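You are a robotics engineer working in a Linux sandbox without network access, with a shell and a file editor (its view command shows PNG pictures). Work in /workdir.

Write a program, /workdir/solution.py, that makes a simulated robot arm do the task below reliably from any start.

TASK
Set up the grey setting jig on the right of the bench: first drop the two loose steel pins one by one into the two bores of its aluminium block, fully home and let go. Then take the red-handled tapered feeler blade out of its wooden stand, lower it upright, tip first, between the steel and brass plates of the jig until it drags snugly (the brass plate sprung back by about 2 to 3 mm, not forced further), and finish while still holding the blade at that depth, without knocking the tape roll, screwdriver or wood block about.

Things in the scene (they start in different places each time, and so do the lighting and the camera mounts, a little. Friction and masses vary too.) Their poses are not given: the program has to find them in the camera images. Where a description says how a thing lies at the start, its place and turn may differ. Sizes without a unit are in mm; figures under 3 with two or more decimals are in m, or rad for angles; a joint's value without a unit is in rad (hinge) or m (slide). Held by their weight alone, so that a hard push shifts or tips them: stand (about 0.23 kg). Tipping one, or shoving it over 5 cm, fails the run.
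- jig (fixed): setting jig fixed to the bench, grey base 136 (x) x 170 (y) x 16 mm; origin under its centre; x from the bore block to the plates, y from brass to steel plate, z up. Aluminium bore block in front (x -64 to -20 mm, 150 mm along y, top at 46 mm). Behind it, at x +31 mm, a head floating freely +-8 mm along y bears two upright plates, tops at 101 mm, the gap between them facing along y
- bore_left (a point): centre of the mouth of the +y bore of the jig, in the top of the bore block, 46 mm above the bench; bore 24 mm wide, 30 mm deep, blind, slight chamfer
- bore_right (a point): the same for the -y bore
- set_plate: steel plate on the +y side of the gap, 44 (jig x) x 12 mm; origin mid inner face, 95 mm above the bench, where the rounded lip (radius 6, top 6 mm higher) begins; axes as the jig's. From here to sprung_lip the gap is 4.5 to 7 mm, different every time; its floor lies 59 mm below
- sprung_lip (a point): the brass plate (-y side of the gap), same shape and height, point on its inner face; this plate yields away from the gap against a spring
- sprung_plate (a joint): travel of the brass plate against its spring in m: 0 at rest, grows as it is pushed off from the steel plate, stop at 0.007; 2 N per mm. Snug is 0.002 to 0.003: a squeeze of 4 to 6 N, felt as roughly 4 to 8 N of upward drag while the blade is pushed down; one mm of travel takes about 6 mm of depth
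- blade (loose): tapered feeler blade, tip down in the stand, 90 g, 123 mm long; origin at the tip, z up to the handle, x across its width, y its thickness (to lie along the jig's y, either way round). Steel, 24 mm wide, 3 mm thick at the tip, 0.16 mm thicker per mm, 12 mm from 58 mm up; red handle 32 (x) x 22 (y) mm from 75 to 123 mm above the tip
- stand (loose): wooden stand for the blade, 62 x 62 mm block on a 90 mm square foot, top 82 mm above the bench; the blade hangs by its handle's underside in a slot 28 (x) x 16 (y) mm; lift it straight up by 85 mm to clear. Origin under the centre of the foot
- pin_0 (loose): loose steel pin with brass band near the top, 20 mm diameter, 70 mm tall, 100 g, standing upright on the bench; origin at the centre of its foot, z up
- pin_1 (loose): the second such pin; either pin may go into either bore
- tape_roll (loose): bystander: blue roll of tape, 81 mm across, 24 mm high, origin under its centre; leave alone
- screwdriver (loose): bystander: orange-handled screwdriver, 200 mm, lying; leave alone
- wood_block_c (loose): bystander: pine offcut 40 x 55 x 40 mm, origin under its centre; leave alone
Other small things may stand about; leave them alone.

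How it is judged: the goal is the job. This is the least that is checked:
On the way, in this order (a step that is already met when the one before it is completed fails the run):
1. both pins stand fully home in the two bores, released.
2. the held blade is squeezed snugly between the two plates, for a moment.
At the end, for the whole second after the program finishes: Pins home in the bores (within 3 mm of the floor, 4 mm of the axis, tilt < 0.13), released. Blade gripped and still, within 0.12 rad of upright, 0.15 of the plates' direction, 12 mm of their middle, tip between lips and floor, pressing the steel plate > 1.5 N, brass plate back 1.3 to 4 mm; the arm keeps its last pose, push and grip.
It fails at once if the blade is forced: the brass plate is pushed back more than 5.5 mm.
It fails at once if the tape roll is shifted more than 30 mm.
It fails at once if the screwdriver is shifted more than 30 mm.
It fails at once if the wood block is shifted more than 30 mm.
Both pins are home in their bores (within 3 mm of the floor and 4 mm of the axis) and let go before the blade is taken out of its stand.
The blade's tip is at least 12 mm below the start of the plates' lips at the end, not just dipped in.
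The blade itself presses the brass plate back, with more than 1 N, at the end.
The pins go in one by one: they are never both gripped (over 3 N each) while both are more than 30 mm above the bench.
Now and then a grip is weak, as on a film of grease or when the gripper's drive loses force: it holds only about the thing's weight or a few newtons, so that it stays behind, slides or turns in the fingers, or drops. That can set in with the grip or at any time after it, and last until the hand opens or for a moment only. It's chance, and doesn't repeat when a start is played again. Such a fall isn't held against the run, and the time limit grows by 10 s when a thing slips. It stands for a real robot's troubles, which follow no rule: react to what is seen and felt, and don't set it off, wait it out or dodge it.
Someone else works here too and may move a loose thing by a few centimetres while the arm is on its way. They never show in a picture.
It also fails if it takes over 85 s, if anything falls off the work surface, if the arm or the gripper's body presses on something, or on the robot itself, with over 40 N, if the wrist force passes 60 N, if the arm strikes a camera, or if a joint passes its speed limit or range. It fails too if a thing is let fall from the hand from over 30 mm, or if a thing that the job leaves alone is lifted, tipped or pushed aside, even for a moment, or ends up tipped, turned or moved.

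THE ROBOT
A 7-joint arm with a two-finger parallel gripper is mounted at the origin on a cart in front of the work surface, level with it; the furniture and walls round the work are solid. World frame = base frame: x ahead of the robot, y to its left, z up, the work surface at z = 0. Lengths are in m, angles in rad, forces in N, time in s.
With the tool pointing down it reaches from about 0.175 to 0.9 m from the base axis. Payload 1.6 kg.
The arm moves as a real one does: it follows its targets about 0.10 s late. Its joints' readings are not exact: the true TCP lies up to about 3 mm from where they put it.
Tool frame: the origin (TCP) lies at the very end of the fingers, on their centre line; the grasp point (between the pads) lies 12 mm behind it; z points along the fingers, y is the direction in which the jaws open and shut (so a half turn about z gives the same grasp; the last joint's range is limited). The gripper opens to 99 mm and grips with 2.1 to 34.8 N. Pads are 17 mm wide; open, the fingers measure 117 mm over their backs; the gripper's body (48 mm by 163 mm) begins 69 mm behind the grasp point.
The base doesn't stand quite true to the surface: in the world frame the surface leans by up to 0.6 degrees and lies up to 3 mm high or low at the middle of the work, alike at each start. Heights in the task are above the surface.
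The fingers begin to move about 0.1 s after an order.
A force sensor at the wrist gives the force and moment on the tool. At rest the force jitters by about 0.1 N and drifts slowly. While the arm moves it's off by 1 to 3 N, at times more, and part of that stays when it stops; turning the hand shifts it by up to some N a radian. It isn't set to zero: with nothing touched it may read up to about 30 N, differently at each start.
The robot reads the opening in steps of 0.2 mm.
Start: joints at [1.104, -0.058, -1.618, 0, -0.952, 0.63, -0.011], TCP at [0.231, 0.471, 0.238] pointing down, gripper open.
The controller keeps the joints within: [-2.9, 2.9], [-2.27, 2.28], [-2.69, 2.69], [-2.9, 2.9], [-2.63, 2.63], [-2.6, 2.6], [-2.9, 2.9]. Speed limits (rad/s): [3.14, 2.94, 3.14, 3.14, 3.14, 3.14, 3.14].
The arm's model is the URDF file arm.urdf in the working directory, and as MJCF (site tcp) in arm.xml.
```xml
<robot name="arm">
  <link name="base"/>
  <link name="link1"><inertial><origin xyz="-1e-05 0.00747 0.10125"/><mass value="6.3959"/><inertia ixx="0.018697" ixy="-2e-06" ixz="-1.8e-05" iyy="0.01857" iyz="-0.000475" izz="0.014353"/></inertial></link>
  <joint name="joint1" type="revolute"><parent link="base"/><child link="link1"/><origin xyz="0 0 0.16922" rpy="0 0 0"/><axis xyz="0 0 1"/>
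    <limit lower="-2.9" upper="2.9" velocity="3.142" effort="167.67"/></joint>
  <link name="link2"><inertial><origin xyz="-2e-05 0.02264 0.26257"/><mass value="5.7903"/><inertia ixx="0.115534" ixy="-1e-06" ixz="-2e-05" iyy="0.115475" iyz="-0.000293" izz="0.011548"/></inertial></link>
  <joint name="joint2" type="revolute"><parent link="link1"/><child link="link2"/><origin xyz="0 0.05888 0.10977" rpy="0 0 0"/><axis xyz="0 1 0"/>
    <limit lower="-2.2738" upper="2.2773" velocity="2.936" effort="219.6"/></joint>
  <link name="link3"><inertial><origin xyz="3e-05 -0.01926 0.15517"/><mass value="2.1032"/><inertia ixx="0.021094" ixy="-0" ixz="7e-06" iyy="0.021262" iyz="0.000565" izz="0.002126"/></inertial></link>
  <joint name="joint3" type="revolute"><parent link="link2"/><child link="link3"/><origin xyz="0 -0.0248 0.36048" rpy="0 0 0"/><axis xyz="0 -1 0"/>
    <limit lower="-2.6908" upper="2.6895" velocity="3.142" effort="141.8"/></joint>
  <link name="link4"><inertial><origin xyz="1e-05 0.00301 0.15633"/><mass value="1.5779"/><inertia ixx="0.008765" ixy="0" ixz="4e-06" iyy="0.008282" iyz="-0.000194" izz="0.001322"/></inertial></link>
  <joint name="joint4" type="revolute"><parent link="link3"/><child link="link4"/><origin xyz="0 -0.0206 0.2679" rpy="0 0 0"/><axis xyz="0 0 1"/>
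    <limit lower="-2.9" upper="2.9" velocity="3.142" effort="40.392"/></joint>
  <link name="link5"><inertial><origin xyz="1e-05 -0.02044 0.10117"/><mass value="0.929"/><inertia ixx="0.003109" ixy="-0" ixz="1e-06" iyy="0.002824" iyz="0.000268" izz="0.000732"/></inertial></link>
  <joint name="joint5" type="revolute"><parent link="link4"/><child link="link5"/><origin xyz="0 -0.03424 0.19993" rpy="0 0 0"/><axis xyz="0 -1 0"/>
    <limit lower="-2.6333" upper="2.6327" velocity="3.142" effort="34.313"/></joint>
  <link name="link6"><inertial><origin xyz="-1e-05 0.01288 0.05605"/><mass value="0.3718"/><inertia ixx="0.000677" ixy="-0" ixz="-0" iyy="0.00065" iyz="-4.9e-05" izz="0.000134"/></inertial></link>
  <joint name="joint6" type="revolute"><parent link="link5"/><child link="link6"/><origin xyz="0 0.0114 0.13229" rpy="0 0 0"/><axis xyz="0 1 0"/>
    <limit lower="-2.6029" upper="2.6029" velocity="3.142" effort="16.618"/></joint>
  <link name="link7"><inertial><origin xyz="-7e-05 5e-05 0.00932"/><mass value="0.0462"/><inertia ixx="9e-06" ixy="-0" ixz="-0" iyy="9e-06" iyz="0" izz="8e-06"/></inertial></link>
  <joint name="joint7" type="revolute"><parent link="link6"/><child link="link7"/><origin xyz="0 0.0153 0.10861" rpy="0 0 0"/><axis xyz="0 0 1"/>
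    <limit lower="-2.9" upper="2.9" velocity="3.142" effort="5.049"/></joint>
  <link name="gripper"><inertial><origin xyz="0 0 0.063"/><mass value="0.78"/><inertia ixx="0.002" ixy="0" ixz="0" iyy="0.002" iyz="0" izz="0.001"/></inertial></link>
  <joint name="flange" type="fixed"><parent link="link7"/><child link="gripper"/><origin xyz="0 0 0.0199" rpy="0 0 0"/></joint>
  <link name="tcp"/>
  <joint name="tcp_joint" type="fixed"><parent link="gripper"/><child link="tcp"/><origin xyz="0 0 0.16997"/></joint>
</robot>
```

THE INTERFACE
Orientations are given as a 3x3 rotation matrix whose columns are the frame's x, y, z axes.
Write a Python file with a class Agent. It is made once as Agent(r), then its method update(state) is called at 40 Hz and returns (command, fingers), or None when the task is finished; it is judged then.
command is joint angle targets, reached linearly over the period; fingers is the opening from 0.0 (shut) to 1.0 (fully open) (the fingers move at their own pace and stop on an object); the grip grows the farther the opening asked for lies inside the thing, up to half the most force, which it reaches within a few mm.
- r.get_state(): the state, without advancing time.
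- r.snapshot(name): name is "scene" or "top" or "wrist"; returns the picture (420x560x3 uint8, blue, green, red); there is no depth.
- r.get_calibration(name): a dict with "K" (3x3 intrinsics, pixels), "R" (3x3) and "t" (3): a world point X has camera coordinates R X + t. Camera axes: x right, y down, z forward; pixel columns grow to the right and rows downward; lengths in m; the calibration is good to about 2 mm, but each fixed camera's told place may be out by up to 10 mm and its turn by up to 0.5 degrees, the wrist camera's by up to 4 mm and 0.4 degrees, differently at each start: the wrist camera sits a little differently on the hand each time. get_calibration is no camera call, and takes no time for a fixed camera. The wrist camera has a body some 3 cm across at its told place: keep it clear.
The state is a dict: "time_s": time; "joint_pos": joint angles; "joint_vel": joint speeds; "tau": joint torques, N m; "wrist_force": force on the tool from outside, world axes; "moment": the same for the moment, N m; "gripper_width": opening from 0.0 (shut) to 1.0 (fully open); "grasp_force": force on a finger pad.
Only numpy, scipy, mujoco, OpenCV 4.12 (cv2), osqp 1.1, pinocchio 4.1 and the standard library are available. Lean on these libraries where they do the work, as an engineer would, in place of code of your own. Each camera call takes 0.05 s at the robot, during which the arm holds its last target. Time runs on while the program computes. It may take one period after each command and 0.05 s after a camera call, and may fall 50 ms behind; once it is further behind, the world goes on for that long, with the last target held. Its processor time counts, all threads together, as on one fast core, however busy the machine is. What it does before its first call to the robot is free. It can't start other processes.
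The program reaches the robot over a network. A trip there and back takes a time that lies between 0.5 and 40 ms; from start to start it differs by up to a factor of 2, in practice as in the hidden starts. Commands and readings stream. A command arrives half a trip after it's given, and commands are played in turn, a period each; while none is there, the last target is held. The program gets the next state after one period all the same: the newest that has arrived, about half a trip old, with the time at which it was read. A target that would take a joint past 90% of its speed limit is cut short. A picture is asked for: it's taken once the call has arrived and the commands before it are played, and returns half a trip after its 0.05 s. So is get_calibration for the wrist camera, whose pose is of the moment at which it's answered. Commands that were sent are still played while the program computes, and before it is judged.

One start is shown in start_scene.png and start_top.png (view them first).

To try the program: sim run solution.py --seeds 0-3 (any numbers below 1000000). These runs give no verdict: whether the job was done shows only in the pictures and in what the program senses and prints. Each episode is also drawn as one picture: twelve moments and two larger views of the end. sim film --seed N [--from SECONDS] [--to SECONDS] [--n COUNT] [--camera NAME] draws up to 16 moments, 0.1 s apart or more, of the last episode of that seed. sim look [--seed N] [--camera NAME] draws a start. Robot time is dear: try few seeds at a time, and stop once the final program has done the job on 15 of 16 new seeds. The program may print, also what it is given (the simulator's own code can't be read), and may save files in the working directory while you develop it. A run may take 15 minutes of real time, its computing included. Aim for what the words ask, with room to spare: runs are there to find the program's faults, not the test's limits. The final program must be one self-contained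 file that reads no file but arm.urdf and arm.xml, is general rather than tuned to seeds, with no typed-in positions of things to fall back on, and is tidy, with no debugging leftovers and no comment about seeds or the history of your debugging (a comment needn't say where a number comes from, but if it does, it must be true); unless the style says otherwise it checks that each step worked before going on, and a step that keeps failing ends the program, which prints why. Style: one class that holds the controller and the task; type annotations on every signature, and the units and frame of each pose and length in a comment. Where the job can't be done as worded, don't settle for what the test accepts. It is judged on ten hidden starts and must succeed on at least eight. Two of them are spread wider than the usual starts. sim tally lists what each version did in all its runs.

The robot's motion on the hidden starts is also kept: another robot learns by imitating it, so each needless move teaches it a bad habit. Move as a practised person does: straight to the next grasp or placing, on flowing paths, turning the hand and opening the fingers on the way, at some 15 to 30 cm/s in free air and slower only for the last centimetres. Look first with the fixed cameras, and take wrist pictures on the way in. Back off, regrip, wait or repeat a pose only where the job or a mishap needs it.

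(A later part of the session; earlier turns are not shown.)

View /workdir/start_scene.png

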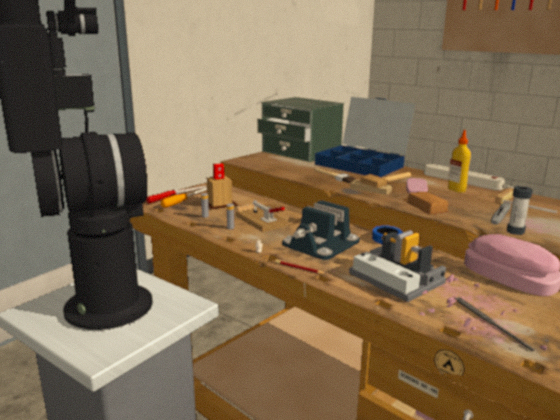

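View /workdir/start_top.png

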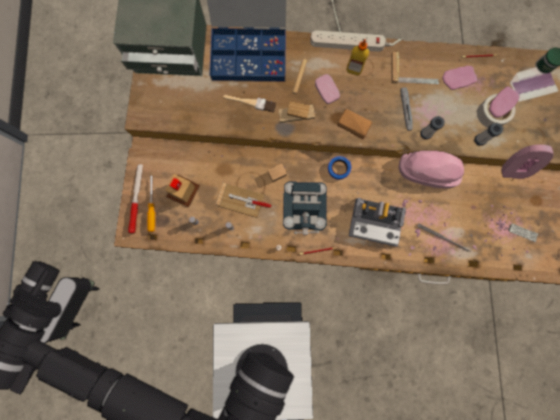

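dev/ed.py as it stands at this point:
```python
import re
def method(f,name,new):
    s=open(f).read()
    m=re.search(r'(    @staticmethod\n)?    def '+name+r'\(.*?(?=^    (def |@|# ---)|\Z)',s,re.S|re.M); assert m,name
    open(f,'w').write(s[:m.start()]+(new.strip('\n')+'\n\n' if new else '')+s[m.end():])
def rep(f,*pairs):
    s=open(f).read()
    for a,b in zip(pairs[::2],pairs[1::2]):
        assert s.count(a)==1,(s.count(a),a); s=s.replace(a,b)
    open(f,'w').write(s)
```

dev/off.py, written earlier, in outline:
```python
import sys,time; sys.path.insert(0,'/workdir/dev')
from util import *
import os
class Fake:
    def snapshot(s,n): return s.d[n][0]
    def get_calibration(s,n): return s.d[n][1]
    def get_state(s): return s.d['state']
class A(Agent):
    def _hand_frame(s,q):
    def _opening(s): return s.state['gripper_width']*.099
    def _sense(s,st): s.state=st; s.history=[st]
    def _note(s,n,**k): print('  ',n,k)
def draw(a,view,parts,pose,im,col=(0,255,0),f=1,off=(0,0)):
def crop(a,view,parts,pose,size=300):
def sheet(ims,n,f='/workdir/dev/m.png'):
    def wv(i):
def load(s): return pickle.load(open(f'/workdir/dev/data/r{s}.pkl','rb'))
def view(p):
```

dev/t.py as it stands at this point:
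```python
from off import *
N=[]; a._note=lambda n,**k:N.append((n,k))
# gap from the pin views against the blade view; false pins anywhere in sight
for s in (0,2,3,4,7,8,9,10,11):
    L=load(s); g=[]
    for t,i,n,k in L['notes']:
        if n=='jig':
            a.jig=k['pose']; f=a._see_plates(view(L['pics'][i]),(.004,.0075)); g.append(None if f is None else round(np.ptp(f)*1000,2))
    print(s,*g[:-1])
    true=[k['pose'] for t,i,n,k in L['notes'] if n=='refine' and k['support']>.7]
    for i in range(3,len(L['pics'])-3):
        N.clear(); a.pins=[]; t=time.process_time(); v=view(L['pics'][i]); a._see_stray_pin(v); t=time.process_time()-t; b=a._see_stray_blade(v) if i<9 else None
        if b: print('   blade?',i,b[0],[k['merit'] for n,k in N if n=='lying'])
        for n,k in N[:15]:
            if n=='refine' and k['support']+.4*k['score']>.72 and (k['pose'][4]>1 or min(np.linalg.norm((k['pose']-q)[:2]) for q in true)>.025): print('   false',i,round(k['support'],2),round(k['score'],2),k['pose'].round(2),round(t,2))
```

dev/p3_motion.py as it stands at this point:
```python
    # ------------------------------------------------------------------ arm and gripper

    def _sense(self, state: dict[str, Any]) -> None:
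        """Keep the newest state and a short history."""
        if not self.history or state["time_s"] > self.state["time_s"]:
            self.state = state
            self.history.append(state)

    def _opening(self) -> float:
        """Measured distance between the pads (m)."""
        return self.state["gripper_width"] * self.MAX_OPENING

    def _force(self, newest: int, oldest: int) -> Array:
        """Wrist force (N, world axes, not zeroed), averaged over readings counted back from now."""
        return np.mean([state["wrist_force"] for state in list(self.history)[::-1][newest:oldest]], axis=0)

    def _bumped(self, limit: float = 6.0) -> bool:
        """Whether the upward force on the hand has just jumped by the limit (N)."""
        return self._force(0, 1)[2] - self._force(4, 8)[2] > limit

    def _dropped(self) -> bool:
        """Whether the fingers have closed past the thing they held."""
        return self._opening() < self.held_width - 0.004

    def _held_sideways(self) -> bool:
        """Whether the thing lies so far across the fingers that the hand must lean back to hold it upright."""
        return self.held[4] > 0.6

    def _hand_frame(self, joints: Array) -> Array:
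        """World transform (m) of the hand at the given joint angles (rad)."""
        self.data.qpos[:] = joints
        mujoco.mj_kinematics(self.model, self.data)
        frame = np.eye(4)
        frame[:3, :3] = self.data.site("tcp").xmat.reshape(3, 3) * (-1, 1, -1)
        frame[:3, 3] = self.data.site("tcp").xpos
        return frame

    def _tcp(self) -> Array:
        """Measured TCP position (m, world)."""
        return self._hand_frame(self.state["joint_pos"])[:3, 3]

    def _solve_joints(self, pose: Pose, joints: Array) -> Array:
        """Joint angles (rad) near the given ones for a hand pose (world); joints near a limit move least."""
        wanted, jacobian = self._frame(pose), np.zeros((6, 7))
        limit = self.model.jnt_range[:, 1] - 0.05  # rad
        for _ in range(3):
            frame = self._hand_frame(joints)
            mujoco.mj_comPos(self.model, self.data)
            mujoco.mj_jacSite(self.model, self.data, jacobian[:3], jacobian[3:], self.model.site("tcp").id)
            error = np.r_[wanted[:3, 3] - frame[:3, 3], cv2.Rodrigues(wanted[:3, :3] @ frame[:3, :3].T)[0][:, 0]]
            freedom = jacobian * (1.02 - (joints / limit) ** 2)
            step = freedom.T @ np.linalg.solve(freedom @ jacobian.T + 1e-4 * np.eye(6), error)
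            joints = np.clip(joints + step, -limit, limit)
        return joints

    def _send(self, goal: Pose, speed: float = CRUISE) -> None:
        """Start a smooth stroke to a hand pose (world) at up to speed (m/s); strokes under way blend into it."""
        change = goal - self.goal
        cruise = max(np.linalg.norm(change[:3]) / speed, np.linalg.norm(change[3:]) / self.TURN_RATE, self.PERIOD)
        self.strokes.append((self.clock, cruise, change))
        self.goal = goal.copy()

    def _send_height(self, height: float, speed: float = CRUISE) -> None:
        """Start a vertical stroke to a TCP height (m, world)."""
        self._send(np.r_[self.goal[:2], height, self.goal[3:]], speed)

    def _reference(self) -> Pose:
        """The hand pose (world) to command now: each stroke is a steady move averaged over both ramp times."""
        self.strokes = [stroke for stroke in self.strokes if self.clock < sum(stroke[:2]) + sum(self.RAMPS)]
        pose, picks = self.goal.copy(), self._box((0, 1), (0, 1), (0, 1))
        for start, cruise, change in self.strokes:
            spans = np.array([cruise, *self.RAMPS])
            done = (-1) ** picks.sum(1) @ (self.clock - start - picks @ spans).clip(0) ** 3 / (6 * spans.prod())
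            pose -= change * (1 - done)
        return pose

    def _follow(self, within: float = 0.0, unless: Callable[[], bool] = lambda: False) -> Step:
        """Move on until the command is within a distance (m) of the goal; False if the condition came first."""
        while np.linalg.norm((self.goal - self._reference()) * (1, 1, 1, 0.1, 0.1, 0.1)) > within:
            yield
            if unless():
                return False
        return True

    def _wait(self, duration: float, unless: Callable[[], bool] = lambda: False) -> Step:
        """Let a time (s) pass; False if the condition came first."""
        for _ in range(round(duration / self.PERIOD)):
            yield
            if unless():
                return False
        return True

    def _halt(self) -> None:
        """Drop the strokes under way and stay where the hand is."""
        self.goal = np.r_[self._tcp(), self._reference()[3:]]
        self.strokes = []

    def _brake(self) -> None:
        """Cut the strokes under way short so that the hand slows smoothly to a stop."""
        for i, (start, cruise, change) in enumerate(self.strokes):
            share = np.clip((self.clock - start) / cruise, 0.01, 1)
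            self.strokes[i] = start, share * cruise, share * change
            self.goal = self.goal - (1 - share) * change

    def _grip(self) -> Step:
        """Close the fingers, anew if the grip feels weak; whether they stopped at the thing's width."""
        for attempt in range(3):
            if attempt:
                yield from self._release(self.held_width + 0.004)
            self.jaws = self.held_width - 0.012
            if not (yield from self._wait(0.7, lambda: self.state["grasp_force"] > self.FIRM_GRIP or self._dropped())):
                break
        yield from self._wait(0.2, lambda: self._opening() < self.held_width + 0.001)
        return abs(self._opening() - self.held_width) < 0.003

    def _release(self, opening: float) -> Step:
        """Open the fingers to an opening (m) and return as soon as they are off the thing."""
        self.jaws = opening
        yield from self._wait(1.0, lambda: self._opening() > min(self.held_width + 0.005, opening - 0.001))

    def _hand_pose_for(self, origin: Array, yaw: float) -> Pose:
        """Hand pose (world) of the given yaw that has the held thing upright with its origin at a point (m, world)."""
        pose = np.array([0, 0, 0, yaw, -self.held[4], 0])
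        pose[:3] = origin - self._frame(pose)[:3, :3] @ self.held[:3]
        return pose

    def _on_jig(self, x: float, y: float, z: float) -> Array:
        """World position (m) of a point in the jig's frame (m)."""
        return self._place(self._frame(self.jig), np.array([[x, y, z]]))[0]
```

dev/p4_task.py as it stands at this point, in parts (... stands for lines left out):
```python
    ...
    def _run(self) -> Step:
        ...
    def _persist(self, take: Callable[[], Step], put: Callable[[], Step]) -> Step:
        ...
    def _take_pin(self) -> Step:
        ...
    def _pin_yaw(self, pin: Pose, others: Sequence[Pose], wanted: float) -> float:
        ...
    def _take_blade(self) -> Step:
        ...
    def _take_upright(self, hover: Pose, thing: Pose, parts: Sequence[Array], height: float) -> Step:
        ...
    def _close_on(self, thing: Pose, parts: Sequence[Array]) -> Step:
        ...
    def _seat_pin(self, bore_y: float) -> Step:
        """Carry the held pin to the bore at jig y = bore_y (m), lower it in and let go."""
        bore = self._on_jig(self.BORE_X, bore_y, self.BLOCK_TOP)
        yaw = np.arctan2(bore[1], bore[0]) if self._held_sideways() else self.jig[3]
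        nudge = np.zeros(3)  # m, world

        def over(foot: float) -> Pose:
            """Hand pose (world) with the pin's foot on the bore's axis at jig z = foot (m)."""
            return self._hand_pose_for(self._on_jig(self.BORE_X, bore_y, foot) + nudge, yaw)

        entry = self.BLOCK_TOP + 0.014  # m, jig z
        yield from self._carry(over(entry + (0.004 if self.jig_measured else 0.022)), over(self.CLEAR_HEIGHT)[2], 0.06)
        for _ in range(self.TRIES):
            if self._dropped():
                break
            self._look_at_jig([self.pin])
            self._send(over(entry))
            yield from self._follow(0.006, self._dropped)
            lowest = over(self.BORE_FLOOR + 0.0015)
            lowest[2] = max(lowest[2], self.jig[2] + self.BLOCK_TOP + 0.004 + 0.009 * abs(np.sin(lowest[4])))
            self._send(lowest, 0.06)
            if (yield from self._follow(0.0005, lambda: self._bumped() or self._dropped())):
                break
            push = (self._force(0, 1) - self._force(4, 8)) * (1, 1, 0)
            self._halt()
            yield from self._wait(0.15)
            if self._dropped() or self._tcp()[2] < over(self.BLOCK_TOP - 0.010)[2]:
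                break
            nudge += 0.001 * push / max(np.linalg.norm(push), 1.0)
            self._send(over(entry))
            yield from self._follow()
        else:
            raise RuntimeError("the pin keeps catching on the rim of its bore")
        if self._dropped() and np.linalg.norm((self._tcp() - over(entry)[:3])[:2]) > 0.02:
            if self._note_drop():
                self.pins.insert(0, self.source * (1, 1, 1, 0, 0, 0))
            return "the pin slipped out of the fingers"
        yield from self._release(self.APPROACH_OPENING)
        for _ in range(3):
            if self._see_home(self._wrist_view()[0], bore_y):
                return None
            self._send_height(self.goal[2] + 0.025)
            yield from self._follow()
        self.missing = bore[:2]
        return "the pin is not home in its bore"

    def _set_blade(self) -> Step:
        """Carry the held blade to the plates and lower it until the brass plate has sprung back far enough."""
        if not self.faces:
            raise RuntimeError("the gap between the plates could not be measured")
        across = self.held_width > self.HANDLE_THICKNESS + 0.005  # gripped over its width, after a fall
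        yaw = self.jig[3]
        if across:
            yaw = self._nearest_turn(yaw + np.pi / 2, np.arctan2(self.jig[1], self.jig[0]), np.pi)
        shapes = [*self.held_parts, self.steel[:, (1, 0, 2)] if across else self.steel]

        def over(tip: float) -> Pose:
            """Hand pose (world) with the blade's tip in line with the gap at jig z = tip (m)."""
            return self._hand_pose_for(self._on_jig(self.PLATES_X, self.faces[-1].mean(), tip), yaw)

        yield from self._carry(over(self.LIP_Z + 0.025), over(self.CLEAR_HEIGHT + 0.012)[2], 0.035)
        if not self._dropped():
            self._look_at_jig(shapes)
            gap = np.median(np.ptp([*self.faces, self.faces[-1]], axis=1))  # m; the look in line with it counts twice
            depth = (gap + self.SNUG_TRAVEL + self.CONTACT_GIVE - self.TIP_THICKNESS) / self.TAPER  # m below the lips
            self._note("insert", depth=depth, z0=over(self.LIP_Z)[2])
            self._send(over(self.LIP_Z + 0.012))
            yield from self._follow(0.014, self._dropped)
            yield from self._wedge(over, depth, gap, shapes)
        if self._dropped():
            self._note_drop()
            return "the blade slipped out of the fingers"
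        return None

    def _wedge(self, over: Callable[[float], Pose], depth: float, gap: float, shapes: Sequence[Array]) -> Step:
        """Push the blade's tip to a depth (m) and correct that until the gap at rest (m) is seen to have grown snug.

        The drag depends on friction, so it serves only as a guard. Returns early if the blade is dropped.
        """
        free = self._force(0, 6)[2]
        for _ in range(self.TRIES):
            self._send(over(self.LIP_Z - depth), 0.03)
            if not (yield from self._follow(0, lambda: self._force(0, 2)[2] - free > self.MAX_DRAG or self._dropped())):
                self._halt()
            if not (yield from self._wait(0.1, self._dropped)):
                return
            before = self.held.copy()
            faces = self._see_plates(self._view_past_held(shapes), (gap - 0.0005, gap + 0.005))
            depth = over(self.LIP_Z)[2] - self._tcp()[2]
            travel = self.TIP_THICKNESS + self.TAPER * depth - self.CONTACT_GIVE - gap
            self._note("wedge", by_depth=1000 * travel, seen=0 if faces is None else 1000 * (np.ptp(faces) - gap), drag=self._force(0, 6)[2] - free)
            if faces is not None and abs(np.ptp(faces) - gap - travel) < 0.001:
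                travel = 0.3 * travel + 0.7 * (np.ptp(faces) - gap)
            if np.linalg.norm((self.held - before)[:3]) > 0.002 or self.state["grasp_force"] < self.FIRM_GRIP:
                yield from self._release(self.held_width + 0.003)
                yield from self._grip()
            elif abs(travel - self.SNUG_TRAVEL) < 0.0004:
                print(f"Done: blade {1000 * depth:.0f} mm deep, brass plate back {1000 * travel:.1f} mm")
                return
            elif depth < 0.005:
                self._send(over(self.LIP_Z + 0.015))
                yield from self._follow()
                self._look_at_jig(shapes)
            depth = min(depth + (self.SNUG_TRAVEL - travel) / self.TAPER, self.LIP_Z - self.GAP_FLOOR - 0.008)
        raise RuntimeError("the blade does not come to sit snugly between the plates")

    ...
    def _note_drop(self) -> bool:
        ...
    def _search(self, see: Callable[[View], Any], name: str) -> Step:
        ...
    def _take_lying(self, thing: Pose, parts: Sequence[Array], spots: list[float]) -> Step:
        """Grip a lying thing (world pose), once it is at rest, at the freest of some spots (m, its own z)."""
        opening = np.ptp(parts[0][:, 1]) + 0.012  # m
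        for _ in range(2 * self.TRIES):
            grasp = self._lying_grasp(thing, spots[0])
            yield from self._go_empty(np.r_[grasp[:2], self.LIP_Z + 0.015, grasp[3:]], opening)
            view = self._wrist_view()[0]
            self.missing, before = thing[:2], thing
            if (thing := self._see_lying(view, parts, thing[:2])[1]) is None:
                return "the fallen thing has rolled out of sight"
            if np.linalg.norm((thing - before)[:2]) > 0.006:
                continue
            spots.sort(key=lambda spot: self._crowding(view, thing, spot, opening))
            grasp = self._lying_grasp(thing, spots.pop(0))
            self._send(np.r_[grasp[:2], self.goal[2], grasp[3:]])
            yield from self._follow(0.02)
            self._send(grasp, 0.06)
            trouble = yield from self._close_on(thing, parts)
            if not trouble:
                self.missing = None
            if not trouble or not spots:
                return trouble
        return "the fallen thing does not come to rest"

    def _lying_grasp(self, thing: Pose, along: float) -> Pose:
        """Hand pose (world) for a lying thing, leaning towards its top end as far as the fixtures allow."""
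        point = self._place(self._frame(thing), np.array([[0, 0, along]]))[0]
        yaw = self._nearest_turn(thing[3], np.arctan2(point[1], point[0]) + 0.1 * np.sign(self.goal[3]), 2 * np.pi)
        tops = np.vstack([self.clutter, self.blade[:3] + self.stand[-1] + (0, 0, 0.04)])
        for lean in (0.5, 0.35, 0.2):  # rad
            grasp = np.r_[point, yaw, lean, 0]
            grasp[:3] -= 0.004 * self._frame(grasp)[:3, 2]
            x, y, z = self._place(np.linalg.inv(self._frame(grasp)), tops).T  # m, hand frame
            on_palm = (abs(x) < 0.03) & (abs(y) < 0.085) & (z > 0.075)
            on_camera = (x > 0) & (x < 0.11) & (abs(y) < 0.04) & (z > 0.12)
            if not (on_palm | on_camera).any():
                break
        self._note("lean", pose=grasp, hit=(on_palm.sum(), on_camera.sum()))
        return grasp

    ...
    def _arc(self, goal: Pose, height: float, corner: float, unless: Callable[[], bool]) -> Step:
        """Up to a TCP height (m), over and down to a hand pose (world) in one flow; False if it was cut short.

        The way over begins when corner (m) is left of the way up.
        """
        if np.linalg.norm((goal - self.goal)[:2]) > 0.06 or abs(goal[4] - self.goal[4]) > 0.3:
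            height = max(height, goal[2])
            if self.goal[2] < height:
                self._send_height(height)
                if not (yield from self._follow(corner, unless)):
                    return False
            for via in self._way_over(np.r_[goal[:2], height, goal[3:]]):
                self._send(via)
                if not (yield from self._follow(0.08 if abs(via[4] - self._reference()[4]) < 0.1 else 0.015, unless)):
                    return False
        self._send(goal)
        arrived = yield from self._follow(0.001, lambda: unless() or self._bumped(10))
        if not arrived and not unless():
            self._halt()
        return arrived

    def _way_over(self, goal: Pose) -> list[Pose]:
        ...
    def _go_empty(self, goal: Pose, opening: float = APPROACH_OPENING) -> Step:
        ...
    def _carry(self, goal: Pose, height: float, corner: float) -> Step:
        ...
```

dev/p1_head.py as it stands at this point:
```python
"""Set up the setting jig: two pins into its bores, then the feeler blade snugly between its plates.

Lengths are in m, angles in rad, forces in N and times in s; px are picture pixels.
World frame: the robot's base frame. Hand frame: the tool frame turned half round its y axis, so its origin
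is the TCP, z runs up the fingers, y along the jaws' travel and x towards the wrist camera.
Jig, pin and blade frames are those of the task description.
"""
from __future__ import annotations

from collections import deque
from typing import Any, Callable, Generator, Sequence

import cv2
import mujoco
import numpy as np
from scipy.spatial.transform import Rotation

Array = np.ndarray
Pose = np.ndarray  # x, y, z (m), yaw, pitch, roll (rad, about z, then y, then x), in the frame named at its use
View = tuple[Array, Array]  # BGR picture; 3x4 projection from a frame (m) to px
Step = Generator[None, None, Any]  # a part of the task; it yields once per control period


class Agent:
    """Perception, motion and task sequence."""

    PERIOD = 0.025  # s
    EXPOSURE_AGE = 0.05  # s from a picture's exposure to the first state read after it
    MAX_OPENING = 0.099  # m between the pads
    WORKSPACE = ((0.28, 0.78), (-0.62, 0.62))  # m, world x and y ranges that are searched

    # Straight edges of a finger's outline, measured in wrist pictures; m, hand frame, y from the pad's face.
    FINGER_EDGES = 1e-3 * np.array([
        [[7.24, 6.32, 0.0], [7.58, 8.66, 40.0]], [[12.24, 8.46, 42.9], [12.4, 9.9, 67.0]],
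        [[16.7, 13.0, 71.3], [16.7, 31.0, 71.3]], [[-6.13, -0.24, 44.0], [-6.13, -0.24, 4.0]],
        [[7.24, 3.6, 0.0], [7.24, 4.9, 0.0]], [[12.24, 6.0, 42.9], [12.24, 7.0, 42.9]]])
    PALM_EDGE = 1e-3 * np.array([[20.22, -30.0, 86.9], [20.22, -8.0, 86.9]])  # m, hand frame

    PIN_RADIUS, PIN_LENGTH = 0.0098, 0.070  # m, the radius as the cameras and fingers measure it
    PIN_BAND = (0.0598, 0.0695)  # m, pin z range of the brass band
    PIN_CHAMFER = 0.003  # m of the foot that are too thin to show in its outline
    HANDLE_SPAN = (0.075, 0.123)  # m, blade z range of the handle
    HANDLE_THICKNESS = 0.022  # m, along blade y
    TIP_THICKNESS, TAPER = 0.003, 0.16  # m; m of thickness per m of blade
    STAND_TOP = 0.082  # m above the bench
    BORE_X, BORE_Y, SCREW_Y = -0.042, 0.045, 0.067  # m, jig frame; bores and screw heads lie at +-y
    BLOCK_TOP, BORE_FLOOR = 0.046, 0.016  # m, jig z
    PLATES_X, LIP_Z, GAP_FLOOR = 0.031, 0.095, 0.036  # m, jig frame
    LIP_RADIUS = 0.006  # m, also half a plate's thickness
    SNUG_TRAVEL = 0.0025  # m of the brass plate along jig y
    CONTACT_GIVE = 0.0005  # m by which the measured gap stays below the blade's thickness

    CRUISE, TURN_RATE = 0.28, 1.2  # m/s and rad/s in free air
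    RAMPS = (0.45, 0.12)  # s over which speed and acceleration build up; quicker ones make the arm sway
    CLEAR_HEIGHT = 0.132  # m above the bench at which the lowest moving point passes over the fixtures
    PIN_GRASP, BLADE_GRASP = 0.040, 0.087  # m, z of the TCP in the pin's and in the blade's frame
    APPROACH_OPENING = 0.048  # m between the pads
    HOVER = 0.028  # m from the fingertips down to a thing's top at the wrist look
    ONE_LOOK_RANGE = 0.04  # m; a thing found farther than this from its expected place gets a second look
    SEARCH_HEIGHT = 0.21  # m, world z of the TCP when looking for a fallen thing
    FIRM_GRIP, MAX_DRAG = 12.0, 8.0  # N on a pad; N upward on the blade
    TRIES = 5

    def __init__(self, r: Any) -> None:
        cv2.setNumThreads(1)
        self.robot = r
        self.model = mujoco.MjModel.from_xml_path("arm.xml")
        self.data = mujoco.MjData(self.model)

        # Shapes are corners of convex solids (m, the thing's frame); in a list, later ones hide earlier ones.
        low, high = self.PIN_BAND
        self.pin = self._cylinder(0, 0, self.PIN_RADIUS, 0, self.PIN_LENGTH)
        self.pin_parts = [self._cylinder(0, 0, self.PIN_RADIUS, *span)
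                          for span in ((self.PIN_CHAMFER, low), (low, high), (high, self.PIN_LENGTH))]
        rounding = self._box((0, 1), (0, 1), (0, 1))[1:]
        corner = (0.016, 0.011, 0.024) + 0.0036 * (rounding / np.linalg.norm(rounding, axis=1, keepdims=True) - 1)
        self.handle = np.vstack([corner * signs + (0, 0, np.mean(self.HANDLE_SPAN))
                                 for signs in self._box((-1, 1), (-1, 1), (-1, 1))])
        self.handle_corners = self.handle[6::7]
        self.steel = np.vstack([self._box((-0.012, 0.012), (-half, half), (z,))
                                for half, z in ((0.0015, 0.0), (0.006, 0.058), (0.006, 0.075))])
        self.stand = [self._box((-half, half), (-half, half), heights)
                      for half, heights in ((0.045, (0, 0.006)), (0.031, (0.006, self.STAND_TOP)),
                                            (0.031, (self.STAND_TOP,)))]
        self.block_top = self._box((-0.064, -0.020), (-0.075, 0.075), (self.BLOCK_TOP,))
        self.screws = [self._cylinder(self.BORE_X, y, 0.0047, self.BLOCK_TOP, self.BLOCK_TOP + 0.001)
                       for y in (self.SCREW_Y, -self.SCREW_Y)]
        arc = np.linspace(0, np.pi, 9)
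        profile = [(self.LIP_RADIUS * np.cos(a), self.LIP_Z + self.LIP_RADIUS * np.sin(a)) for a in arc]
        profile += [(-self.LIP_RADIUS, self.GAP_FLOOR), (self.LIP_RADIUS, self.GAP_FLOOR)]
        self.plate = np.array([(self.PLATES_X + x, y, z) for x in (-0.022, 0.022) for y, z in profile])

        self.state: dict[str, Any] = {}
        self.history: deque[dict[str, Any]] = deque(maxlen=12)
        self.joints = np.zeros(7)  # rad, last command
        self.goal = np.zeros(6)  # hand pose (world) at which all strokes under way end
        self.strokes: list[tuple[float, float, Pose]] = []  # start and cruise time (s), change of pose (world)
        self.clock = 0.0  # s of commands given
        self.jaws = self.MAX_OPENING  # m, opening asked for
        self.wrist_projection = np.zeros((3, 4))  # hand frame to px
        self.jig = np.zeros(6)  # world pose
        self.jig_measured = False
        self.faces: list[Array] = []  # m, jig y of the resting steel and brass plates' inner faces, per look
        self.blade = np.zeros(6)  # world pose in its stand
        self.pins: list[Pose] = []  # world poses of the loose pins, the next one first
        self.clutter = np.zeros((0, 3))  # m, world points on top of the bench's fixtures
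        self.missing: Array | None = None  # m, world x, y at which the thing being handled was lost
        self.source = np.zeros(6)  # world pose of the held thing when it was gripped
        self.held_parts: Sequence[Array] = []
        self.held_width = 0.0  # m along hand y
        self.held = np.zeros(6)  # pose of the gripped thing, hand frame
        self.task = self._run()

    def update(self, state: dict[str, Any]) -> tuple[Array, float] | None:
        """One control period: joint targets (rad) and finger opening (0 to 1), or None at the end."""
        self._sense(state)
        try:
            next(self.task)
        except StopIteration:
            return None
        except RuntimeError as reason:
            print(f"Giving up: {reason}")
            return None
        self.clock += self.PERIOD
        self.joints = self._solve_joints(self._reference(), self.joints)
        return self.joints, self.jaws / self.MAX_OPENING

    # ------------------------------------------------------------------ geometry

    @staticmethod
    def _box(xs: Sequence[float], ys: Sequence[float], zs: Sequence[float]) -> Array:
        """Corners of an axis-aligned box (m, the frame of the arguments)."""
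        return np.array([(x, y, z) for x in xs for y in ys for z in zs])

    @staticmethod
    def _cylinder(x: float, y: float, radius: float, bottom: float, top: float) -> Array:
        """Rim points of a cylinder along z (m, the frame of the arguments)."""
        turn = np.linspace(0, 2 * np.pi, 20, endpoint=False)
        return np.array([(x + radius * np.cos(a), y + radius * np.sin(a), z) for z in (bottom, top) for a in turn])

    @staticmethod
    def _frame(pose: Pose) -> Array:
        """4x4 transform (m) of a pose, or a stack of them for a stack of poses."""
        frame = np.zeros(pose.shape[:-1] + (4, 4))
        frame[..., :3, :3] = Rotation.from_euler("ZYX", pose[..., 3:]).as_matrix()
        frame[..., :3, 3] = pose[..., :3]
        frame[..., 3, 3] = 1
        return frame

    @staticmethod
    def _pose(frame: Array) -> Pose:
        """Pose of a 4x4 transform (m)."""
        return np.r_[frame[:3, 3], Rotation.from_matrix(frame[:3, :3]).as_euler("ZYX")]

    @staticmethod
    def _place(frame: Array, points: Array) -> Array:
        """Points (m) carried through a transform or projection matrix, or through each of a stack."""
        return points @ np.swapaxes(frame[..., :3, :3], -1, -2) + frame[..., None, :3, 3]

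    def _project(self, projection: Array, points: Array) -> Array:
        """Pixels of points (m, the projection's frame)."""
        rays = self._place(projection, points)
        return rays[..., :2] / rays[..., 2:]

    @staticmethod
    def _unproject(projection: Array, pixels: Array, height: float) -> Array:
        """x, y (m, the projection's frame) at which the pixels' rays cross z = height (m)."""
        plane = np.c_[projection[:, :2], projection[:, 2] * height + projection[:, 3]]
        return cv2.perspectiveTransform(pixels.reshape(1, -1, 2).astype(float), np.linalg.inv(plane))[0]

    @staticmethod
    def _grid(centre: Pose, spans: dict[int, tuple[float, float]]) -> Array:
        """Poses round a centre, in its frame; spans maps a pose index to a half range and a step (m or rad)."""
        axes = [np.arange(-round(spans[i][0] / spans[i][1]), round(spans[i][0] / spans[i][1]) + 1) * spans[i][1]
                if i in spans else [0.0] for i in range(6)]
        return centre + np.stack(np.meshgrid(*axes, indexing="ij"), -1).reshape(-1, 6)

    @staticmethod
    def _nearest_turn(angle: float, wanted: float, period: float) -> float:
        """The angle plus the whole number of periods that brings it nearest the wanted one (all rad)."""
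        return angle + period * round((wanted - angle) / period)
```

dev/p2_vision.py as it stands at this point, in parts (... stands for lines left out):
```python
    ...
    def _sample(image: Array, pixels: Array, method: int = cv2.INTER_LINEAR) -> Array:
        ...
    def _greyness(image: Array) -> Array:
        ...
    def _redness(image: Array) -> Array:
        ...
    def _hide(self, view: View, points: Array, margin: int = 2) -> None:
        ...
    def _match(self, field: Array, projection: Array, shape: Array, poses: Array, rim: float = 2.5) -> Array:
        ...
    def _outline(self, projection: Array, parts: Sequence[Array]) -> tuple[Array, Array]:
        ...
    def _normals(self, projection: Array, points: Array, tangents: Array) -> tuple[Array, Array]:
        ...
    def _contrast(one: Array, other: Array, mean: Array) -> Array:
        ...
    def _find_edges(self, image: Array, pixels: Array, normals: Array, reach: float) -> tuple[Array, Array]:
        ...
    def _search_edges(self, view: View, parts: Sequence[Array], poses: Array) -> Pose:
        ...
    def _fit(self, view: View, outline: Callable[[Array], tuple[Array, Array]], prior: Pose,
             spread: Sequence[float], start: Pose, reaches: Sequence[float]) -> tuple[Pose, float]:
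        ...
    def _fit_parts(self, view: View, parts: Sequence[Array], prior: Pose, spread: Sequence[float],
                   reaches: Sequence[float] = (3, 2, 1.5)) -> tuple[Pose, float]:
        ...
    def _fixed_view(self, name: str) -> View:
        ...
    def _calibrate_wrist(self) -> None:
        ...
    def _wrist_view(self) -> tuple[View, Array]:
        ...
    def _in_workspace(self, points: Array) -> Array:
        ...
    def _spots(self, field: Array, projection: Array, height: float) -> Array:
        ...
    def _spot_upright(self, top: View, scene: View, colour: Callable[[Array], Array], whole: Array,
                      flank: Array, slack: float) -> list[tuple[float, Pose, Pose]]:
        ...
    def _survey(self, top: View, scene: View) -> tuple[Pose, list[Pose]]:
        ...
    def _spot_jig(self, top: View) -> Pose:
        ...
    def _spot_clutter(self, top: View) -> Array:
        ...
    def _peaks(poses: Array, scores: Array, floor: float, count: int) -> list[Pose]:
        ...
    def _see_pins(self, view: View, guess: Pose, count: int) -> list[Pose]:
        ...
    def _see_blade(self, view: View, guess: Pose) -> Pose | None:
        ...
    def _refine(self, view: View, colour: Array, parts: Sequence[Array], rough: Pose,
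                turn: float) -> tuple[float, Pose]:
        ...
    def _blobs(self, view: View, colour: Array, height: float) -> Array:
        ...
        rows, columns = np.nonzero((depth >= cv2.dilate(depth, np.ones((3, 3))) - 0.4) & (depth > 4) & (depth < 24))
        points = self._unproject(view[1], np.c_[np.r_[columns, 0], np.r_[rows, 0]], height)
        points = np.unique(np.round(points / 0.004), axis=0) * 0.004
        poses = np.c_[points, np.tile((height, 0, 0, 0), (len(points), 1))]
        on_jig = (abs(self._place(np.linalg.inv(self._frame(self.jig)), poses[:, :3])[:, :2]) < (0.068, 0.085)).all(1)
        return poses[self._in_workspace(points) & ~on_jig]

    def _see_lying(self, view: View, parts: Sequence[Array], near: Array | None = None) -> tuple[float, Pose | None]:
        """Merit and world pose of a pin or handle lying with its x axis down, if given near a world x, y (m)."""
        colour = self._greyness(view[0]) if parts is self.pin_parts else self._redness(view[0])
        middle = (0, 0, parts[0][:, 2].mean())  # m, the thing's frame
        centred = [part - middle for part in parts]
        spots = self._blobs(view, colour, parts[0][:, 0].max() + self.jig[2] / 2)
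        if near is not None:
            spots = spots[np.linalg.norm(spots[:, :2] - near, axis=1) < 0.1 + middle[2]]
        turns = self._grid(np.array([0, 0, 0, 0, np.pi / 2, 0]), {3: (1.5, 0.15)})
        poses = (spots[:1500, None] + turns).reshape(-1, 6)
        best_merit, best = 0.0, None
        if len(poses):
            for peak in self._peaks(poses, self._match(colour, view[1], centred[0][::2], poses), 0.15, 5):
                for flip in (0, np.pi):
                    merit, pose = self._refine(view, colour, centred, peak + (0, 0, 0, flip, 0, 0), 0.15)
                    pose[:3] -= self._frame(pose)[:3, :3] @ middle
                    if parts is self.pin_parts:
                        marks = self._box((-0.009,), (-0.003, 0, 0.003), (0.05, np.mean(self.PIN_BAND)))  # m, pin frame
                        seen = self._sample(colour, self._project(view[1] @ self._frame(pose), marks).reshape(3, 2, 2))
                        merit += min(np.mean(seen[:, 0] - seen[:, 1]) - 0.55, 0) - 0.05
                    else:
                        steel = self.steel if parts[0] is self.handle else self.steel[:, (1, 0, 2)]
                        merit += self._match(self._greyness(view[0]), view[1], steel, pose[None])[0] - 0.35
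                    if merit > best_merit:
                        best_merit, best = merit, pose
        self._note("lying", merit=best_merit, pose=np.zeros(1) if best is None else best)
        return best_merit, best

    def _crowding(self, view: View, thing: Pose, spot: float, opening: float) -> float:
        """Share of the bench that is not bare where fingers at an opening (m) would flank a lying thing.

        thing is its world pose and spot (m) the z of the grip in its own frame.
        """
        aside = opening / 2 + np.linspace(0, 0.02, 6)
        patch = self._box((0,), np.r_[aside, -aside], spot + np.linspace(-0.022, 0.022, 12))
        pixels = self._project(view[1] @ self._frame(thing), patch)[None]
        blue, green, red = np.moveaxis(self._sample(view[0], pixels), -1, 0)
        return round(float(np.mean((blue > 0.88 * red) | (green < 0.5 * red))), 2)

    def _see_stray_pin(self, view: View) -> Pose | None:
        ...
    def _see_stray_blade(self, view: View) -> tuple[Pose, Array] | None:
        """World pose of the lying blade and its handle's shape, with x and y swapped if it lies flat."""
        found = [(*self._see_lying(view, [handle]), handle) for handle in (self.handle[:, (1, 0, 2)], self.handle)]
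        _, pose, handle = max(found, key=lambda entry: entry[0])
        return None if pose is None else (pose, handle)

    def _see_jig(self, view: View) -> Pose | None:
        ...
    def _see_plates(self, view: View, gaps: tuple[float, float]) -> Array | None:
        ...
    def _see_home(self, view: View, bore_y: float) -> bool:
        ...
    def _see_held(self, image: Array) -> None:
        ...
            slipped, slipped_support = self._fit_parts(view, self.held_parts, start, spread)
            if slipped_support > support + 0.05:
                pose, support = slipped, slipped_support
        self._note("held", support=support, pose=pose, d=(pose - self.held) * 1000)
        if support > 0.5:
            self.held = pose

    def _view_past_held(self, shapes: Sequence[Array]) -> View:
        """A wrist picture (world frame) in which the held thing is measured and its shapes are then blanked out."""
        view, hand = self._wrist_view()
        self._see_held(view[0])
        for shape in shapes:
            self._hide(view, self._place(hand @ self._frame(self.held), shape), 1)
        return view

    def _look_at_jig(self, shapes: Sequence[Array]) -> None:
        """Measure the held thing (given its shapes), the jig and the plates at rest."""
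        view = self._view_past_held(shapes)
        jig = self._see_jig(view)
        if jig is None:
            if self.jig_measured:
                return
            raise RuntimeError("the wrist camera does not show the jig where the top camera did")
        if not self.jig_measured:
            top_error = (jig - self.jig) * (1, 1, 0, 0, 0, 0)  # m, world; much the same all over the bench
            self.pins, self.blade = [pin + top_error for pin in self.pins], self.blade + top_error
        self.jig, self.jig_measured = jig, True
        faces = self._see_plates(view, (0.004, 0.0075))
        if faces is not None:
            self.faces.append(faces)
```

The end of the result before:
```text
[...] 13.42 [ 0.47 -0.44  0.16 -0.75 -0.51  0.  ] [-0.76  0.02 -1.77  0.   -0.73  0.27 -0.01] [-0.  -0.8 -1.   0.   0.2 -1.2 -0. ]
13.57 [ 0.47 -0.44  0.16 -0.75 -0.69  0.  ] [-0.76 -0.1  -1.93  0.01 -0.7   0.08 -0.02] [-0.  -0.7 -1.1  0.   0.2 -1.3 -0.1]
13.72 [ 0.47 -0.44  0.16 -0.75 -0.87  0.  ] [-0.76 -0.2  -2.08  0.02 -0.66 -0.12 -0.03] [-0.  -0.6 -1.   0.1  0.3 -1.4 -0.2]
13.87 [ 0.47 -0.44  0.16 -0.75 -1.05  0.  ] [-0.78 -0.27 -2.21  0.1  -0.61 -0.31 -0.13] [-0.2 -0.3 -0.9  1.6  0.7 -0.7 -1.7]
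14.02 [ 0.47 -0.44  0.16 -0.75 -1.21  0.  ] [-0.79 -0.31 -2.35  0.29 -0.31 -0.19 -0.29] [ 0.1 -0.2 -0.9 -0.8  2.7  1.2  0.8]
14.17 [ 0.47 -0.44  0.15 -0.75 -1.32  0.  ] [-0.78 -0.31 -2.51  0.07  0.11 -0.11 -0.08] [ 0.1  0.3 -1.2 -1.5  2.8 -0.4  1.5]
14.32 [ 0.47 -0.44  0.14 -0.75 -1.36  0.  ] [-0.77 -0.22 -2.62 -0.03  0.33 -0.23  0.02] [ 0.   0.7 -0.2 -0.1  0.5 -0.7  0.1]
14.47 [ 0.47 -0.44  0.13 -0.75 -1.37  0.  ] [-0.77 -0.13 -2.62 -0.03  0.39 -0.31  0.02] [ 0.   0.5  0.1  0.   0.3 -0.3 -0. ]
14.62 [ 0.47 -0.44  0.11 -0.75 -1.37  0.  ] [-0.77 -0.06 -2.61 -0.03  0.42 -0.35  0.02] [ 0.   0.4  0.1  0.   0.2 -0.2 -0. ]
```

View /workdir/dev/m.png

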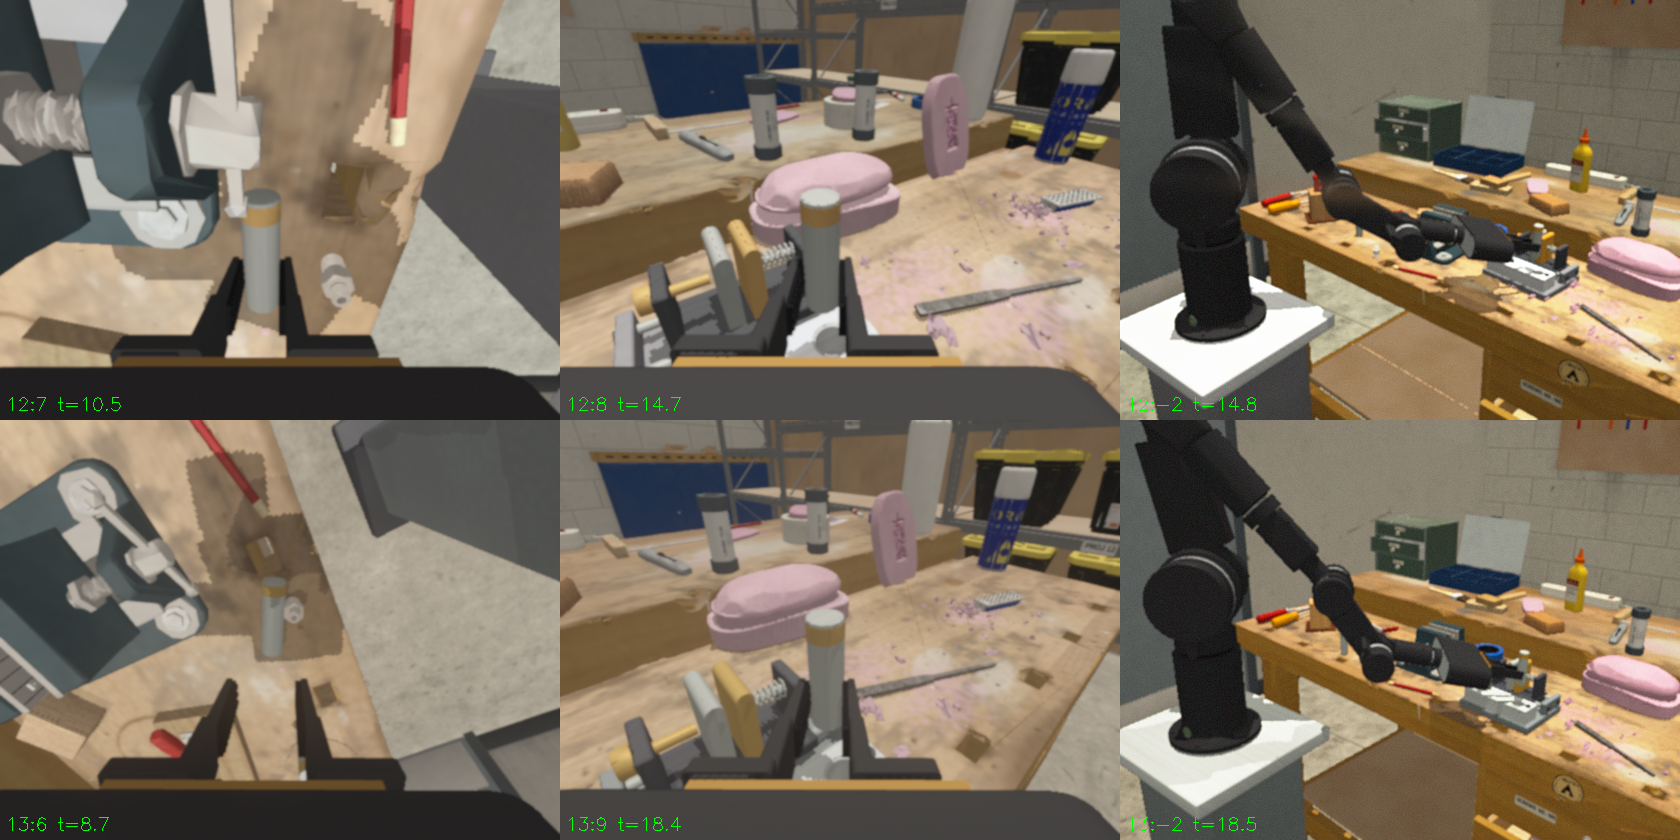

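```bash
cd /workdir/dev; python3 - <<'E'
from ed import *
f='p3_motion.py'
method(f,'_solve_joints','''
    def _solve_joints(self, pose: Pose, joints: Array) -> Array:
        """Joint angles (rad) for a hand pose (world), one period's travel at most from the given ones.

        The spare freedom keeps the fifth joint bent, which holds the elbow clear of its limit.
        """
        wanted, jacobian = self._frame(pose), np.zeros((6, 7))
        limit = self.model.jnt_range[:, 1] - 0.05  # rad
        solved = joints.copy()
        solved[4] += 0.02 * (self.WRIST_BEND - solved[4])
        for _ in range(3):
            frame = self._hand_frame(solved)
            mujoco.mj_comPos(self.model, self.data)
            mujoco.mj_jacSite(self.model, self.data, jacobian[:3], jacobian[3:], self.model.site("tcp").id)
            error = np.r_[wanted[:3, 3] - frame[:3, 3], cv2.Rodrigues(wanted[:3, :3] @ frame[:3, :3].T)[0][:, 0]]
            freedom = jacobian * (1 - (solved / limit) ** 4)
            step = freedom.T @ np.linalg.solve(freedom @ jacobian.T + 1e-3 * np.eye(6), error)
            solved = np.clip(solved + step, -0.999 * limit, 0.999 * limit)
        return joints + (solved - joints) / max(1, abs(solved - joints).max() / (self.JOINT_SPEED * self.PERIOD))

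    def _outward_yaw(self, point: Array) -> float:
        """Hand yaw (world) at which the hand lies in the arm's own plane when the TCP is at a point (m, world)."""
        return np.arctan2(point[1], point[0]) - np.arcsin(self.model.body_pos[:, 1].sum() / np.hypot(*point[:2]))
''')
rep('p1_head.py',"    RAMPS =","    JOINT_SPEED, WRIST_BEND = 2.0, -0.95  # rad/s at most; rad of the fifth joint\n    RAMPS =")
f='p4_task.py'
method(f,'_way_over','')
rep(f,''' or abs(goal[4] - self.goal[4]) > 0.3:''',':','''            for via in self._way_over(np.r_[goal[:2], height, goal[3:]]):
                self._send(via)
                if not (yield from self._follow(0.08 if abs(via[4] - self._reference()[4]) < 0.1 else 0.015, unless)):
                    return False
''','''            self._send(np.r_[goal[:2], height, goal[3:]])
            if not (yield from self._follow(0.08, unless)):
                return False
''','''        self.jaws = opening
''','''        self.jaws = opening
        if self.goal[4] < -self.FAR_LEAN:
            self._send_height(self.goal[2] + 0.08)
            yield from self._follow(0.02)
            self._send(self.goal * (1, 1, 1, 1, 0, 0), self.CRUISE / 2)
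            yield from self._follow(0.02)
''',
'''        yaw = np.arctan2(bore[1], bore[0]) if self._held_sideways() else self.jig[3]
''','','''            return self._hand_pose_for(self._on_jig(self.BORE_X, bore_y, foot) + nudge, yaw)
''','''            point = self._on_jig(self.BORE_X, bore_y, foot) + nudge
            return self._hand_pose_for(point, self._outward_yaw(point) if self._held_sideways() else self.jig[3])
''',"        yield from self._carry(over(entry + (0.004 if self.jig_measured else 0.022)), over(self.CLEAR_HEIGHT)[2], 0.06)","        yield from self._carry(over, entry + (0.004 if self.jig_measured else 0.022), self.CLEAR_HEIGHT, 0.06)",
"self._carry(over(self.LIP_Z + 0.025), over(self.CLEAR_HEIGHT + 0.012)[2], 0.035)","self._carry(over, self.LIP_Z + 0.025, self.CLEAR_HEIGHT + 0.012, 0.035)",
"        bore = self._on_jig(self.BORE_X, bore_y, self.BLOCK_TOP)\n","","self.missing = bore[:2]","self.missing = self.goal[:2]",
"self._send(grasp, 0.06)","self._send_height(grasp[2] + 0.045, 0.12)\n            if (yield from self._follow(0.012, self._bumped)):\n                self._send(grasp, 0.03)",
"self._send(lowest, 0.06)","self._send(lowest, 0.025 if nudge.any() or self._held_sideways() else 0.06)",
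"self._look_at_jig([self.pin])","self._look_at_jig()","""        across = self.held_width > self.HANDLE_THICKNESS + 0.005  # gripped over its width, after a fall
        yaw = self.jig[3]
        if across:
            yaw = self._nearest_turn(yaw + np.pi / 2, np.arctan2(self.jig[1], self.jig[0]), np.pi)
        shapes = [*self.held_parts, self.steel[:, (1, 0, 2)] if across else self.steel]
""","""        yaw = self.jig[3]
        if self.held_parts[0] is self.turned_handle:
            yaw = self._nearest_turn(yaw + np.pi / 2, self._outward_yaw(self.jig), np.pi)
""","            self._look_at_jig(shapes)\n            gap","            self._look_at_jig()\n            gap","depth, gap, shapes)","depth, gap)",", gap: float, shapes: Sequence[Array])",", gap: float)","_view_past_held(shapes)","_view_past_held()","self._look_at_jig(shapes)","self._look_at_jig()",
"np.arctan2(point[1], point[0]) + 0.1 * np.sign(self.goal[3]), 2 * np.pi)","self._outward_yaw(point) + 0.02 * self.goal[3], 2 * np.pi)")
method(f,'_carry','''
    def _carry(self, over: Callable[[float], Pose], end: float, cruise: float, corner: float) -> Step:
        """Carry the held thing at a cruise height to over(end); over gives the hand's world pose for a jig z (m).

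        A hand that must lean back cannot see the jig, so it looks first and leans afterwards.
        """
        if self._held_sideways():
            upright = over(self.CLEAR_HEIGHT) * (1, 1, 1, 1, 0, 0)
            if not (yield from self._arc(upright, upright[2], corner, self._dropped)):
                return
            self._look_at_jig()
            self._send(over(max(end, self.LIP_Z)), self.CRUISE / 2)
            if not (yield from self._follow(0.005, self._dropped)):
                return
        if not (yield from self._arc(over(end), over(cruise)[2], corner, self._dropped)) and not self._dropped():
            self._send_height(self.goal[2] + 0.02)  # the thing has slid down and touched early
            yield from self._follow(0.001, self._dropped)
''')
rep('p3_motion.py',"self.held[4] > 0.6","self.held[4] > self.FAR_LEAN","        cruise = max(np.linalg.norm(change[:3]) / speed, np.linalg.norm(change[3:]) / self.TURN_RATE, self.PERIOD)",
"        turn_rate = self.TURN_RATE * max(speed / self.CRUISE, 0.5)\n        cruise = max(np.linalg.norm(change[:3]) / speed, np.linalg.norm(change[3:]) / turn_rate, self.PERIOD)")
rep('p1_head.py',"    FIRM_GRIP,","    FAR_LEAN = 0.6  # rad of backward hand pitch beyond which the palm hides the jig\n    FIRM_GRIP,","    HANDLE_THICKNESS = 0.022  # m, along blade y\n","",
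"        self.handle_corners = self.handle[6::7]\n","        self.handle_corners = self.handle[6::7]\n        self.turned_handle = self.handle[:, (1, 0, 2)]  # a blade lying flat is gripped across its width\n")
f='p2_vision.py'
rep(f,'''    def _view_past_held(self, shapes: Sequence[Array]) -> View:
        """A wrist picture (world frame) in which the held thing is measured and its shapes are then blanked out."""''','''    def _view_past_held(self) -> View:
        """A wrist picture (world frame) in which the held thing is measured and then blanked out."""''',
"        for shape in shapes:\n","        first = self.held_parts[0]\n        for shape in [self.pin] if self.held_parts is self.pin_parts else [first, self._steel_below(first)]:\n",
'''    def _look_at_jig(self, shapes: Sequence[Array]) -> None:
        """Measure the held thing (given its shapes), the jig and the plates at rest."""
        view = self._view_past_held(shapes)
        jig = self._see_jig(view)''','''    def _look_at_jig(self) -> None:
        """Measure the held thing and, if they are in sight, the jig and its plates at rest."""
        view = self._view_past_held()
        jig = self._see_jig(view) if self.goal[4] > -self.FAR_LEAN else None''',
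"self.steel if parts[0] is self.handle else self.steel[:, (1, 0, 2)]","self._steel_below(parts[0])","(self.handle[:, (1, 0, 2)], self.handle)","(self.turned_handle, self.handle)",
"    def _see_lying(",'''    def _steel_below(self, handle: Array) -> Array:
        """The blade's steel (m) in the same frame as the plain or the turned handle."""
        return self.steel if handle is self.handle else self.steel[:, (1, 0, 2)]

    def _see_lying(''',"< 0.0045","< 0.006",
'''        blue, green, red = np.moveaxis(self._sample(view[0], pixels), -1, 0)
        return round(float(np.mean((blue > 0.88 * red) | (green < 0.5 * red))), 2)''','''        foreign = cv2.GaussianBlur(np.nan_to_num(self._greyness(view[0]) + self._redness(view[0])), (0, 0), 1)
        outlined = cv2.morphologyEx(foreign, cv2.MORPH_GRADIENT, np.ones((5, 5))) > 0.35  # stains fade gradually
        return round(float(np.nanmean(self._sample(np.float32(outlined | (foreign > 0.9)), pixels))), 2)''')
E
cat > t.py <<'E'
from off import *
b=Agent(None); q0=np.array([1.104,-0.058,-1.618,0,-0.952,0.63,-0.011])
def run(W):
    b.goal=b._pose(b._hand_frame(q0)); b.strokes=[]; q=q0; vm=0; em=0; Q=[]
    for p,sp in W:
        b._send(np.array(p,float),sp)
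        while b.strokes:
            b.clock+=.025; r=b._reference(); n=b._solve_joints(r,q); vm=max(vm,abs(n-q).max()*40); q=n; Q.append(q); em=max(em,np.linalg.norm(b._hand_frame(q)[:3,3]-r[:3]))
        if p[4]: ql=q; el=np.abs(b._hand_frame(q)-b._frame(r)).max()
    return 'v %.2f err %.1f/%.1f'%(vm,em*1000,el*1000),ql.round(1),'end',q.round(1)
up=lambda p:[*p[:4],0,0]; home=([.45,.1,.1,0,0,0],.28)
for x,y in ((.39,-.33),(.49,-.47)):
    for lean in (1.07,1.22,1.37):
        p=[x,y,.13,b._outward_yaw(np.array([x,y])),-lean,0]; p2=[x,y+.0005,.06,*p[3:]]; print('pin',x,lean,*run([(up(p),.28),(p,.14),(p2,.1),(p,.28),(up(p),.14),home]))
for yaw in (-1.9,-1.25,-.3,.3):
    for lean in (1.07,1.37):
        p=[.48,-.39,.22,yaw,-lean,0]; print('blade',yaw,lean,*run([(up(p),.28),(p,.14),([.48,-.39,.15,*p[3:]],.03)]))
for yaw in (-3.14,-2.5,-1.5,0,1.5,2.5,3.14):
    p=[.45,0,.11,yaw,.5,0]; print('pick',yaw,*run([home,(p,.28),([.45,0,.006,*p[3:]],.1),(p,.28),home]))
E
python3 t.py
```

```text
Traceback (most recent call last):
  File "/workdir/dev/t.py", line 1, in <module>
    from off import *
  File "/workdir/dev/off.py", line 47, in <module>
    r=Fake(); a=A(r)
                ~^^^
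  File "<string>", line 68, in __init__
ValueError: ParseXML: Error opening file 'arm.xml'
```

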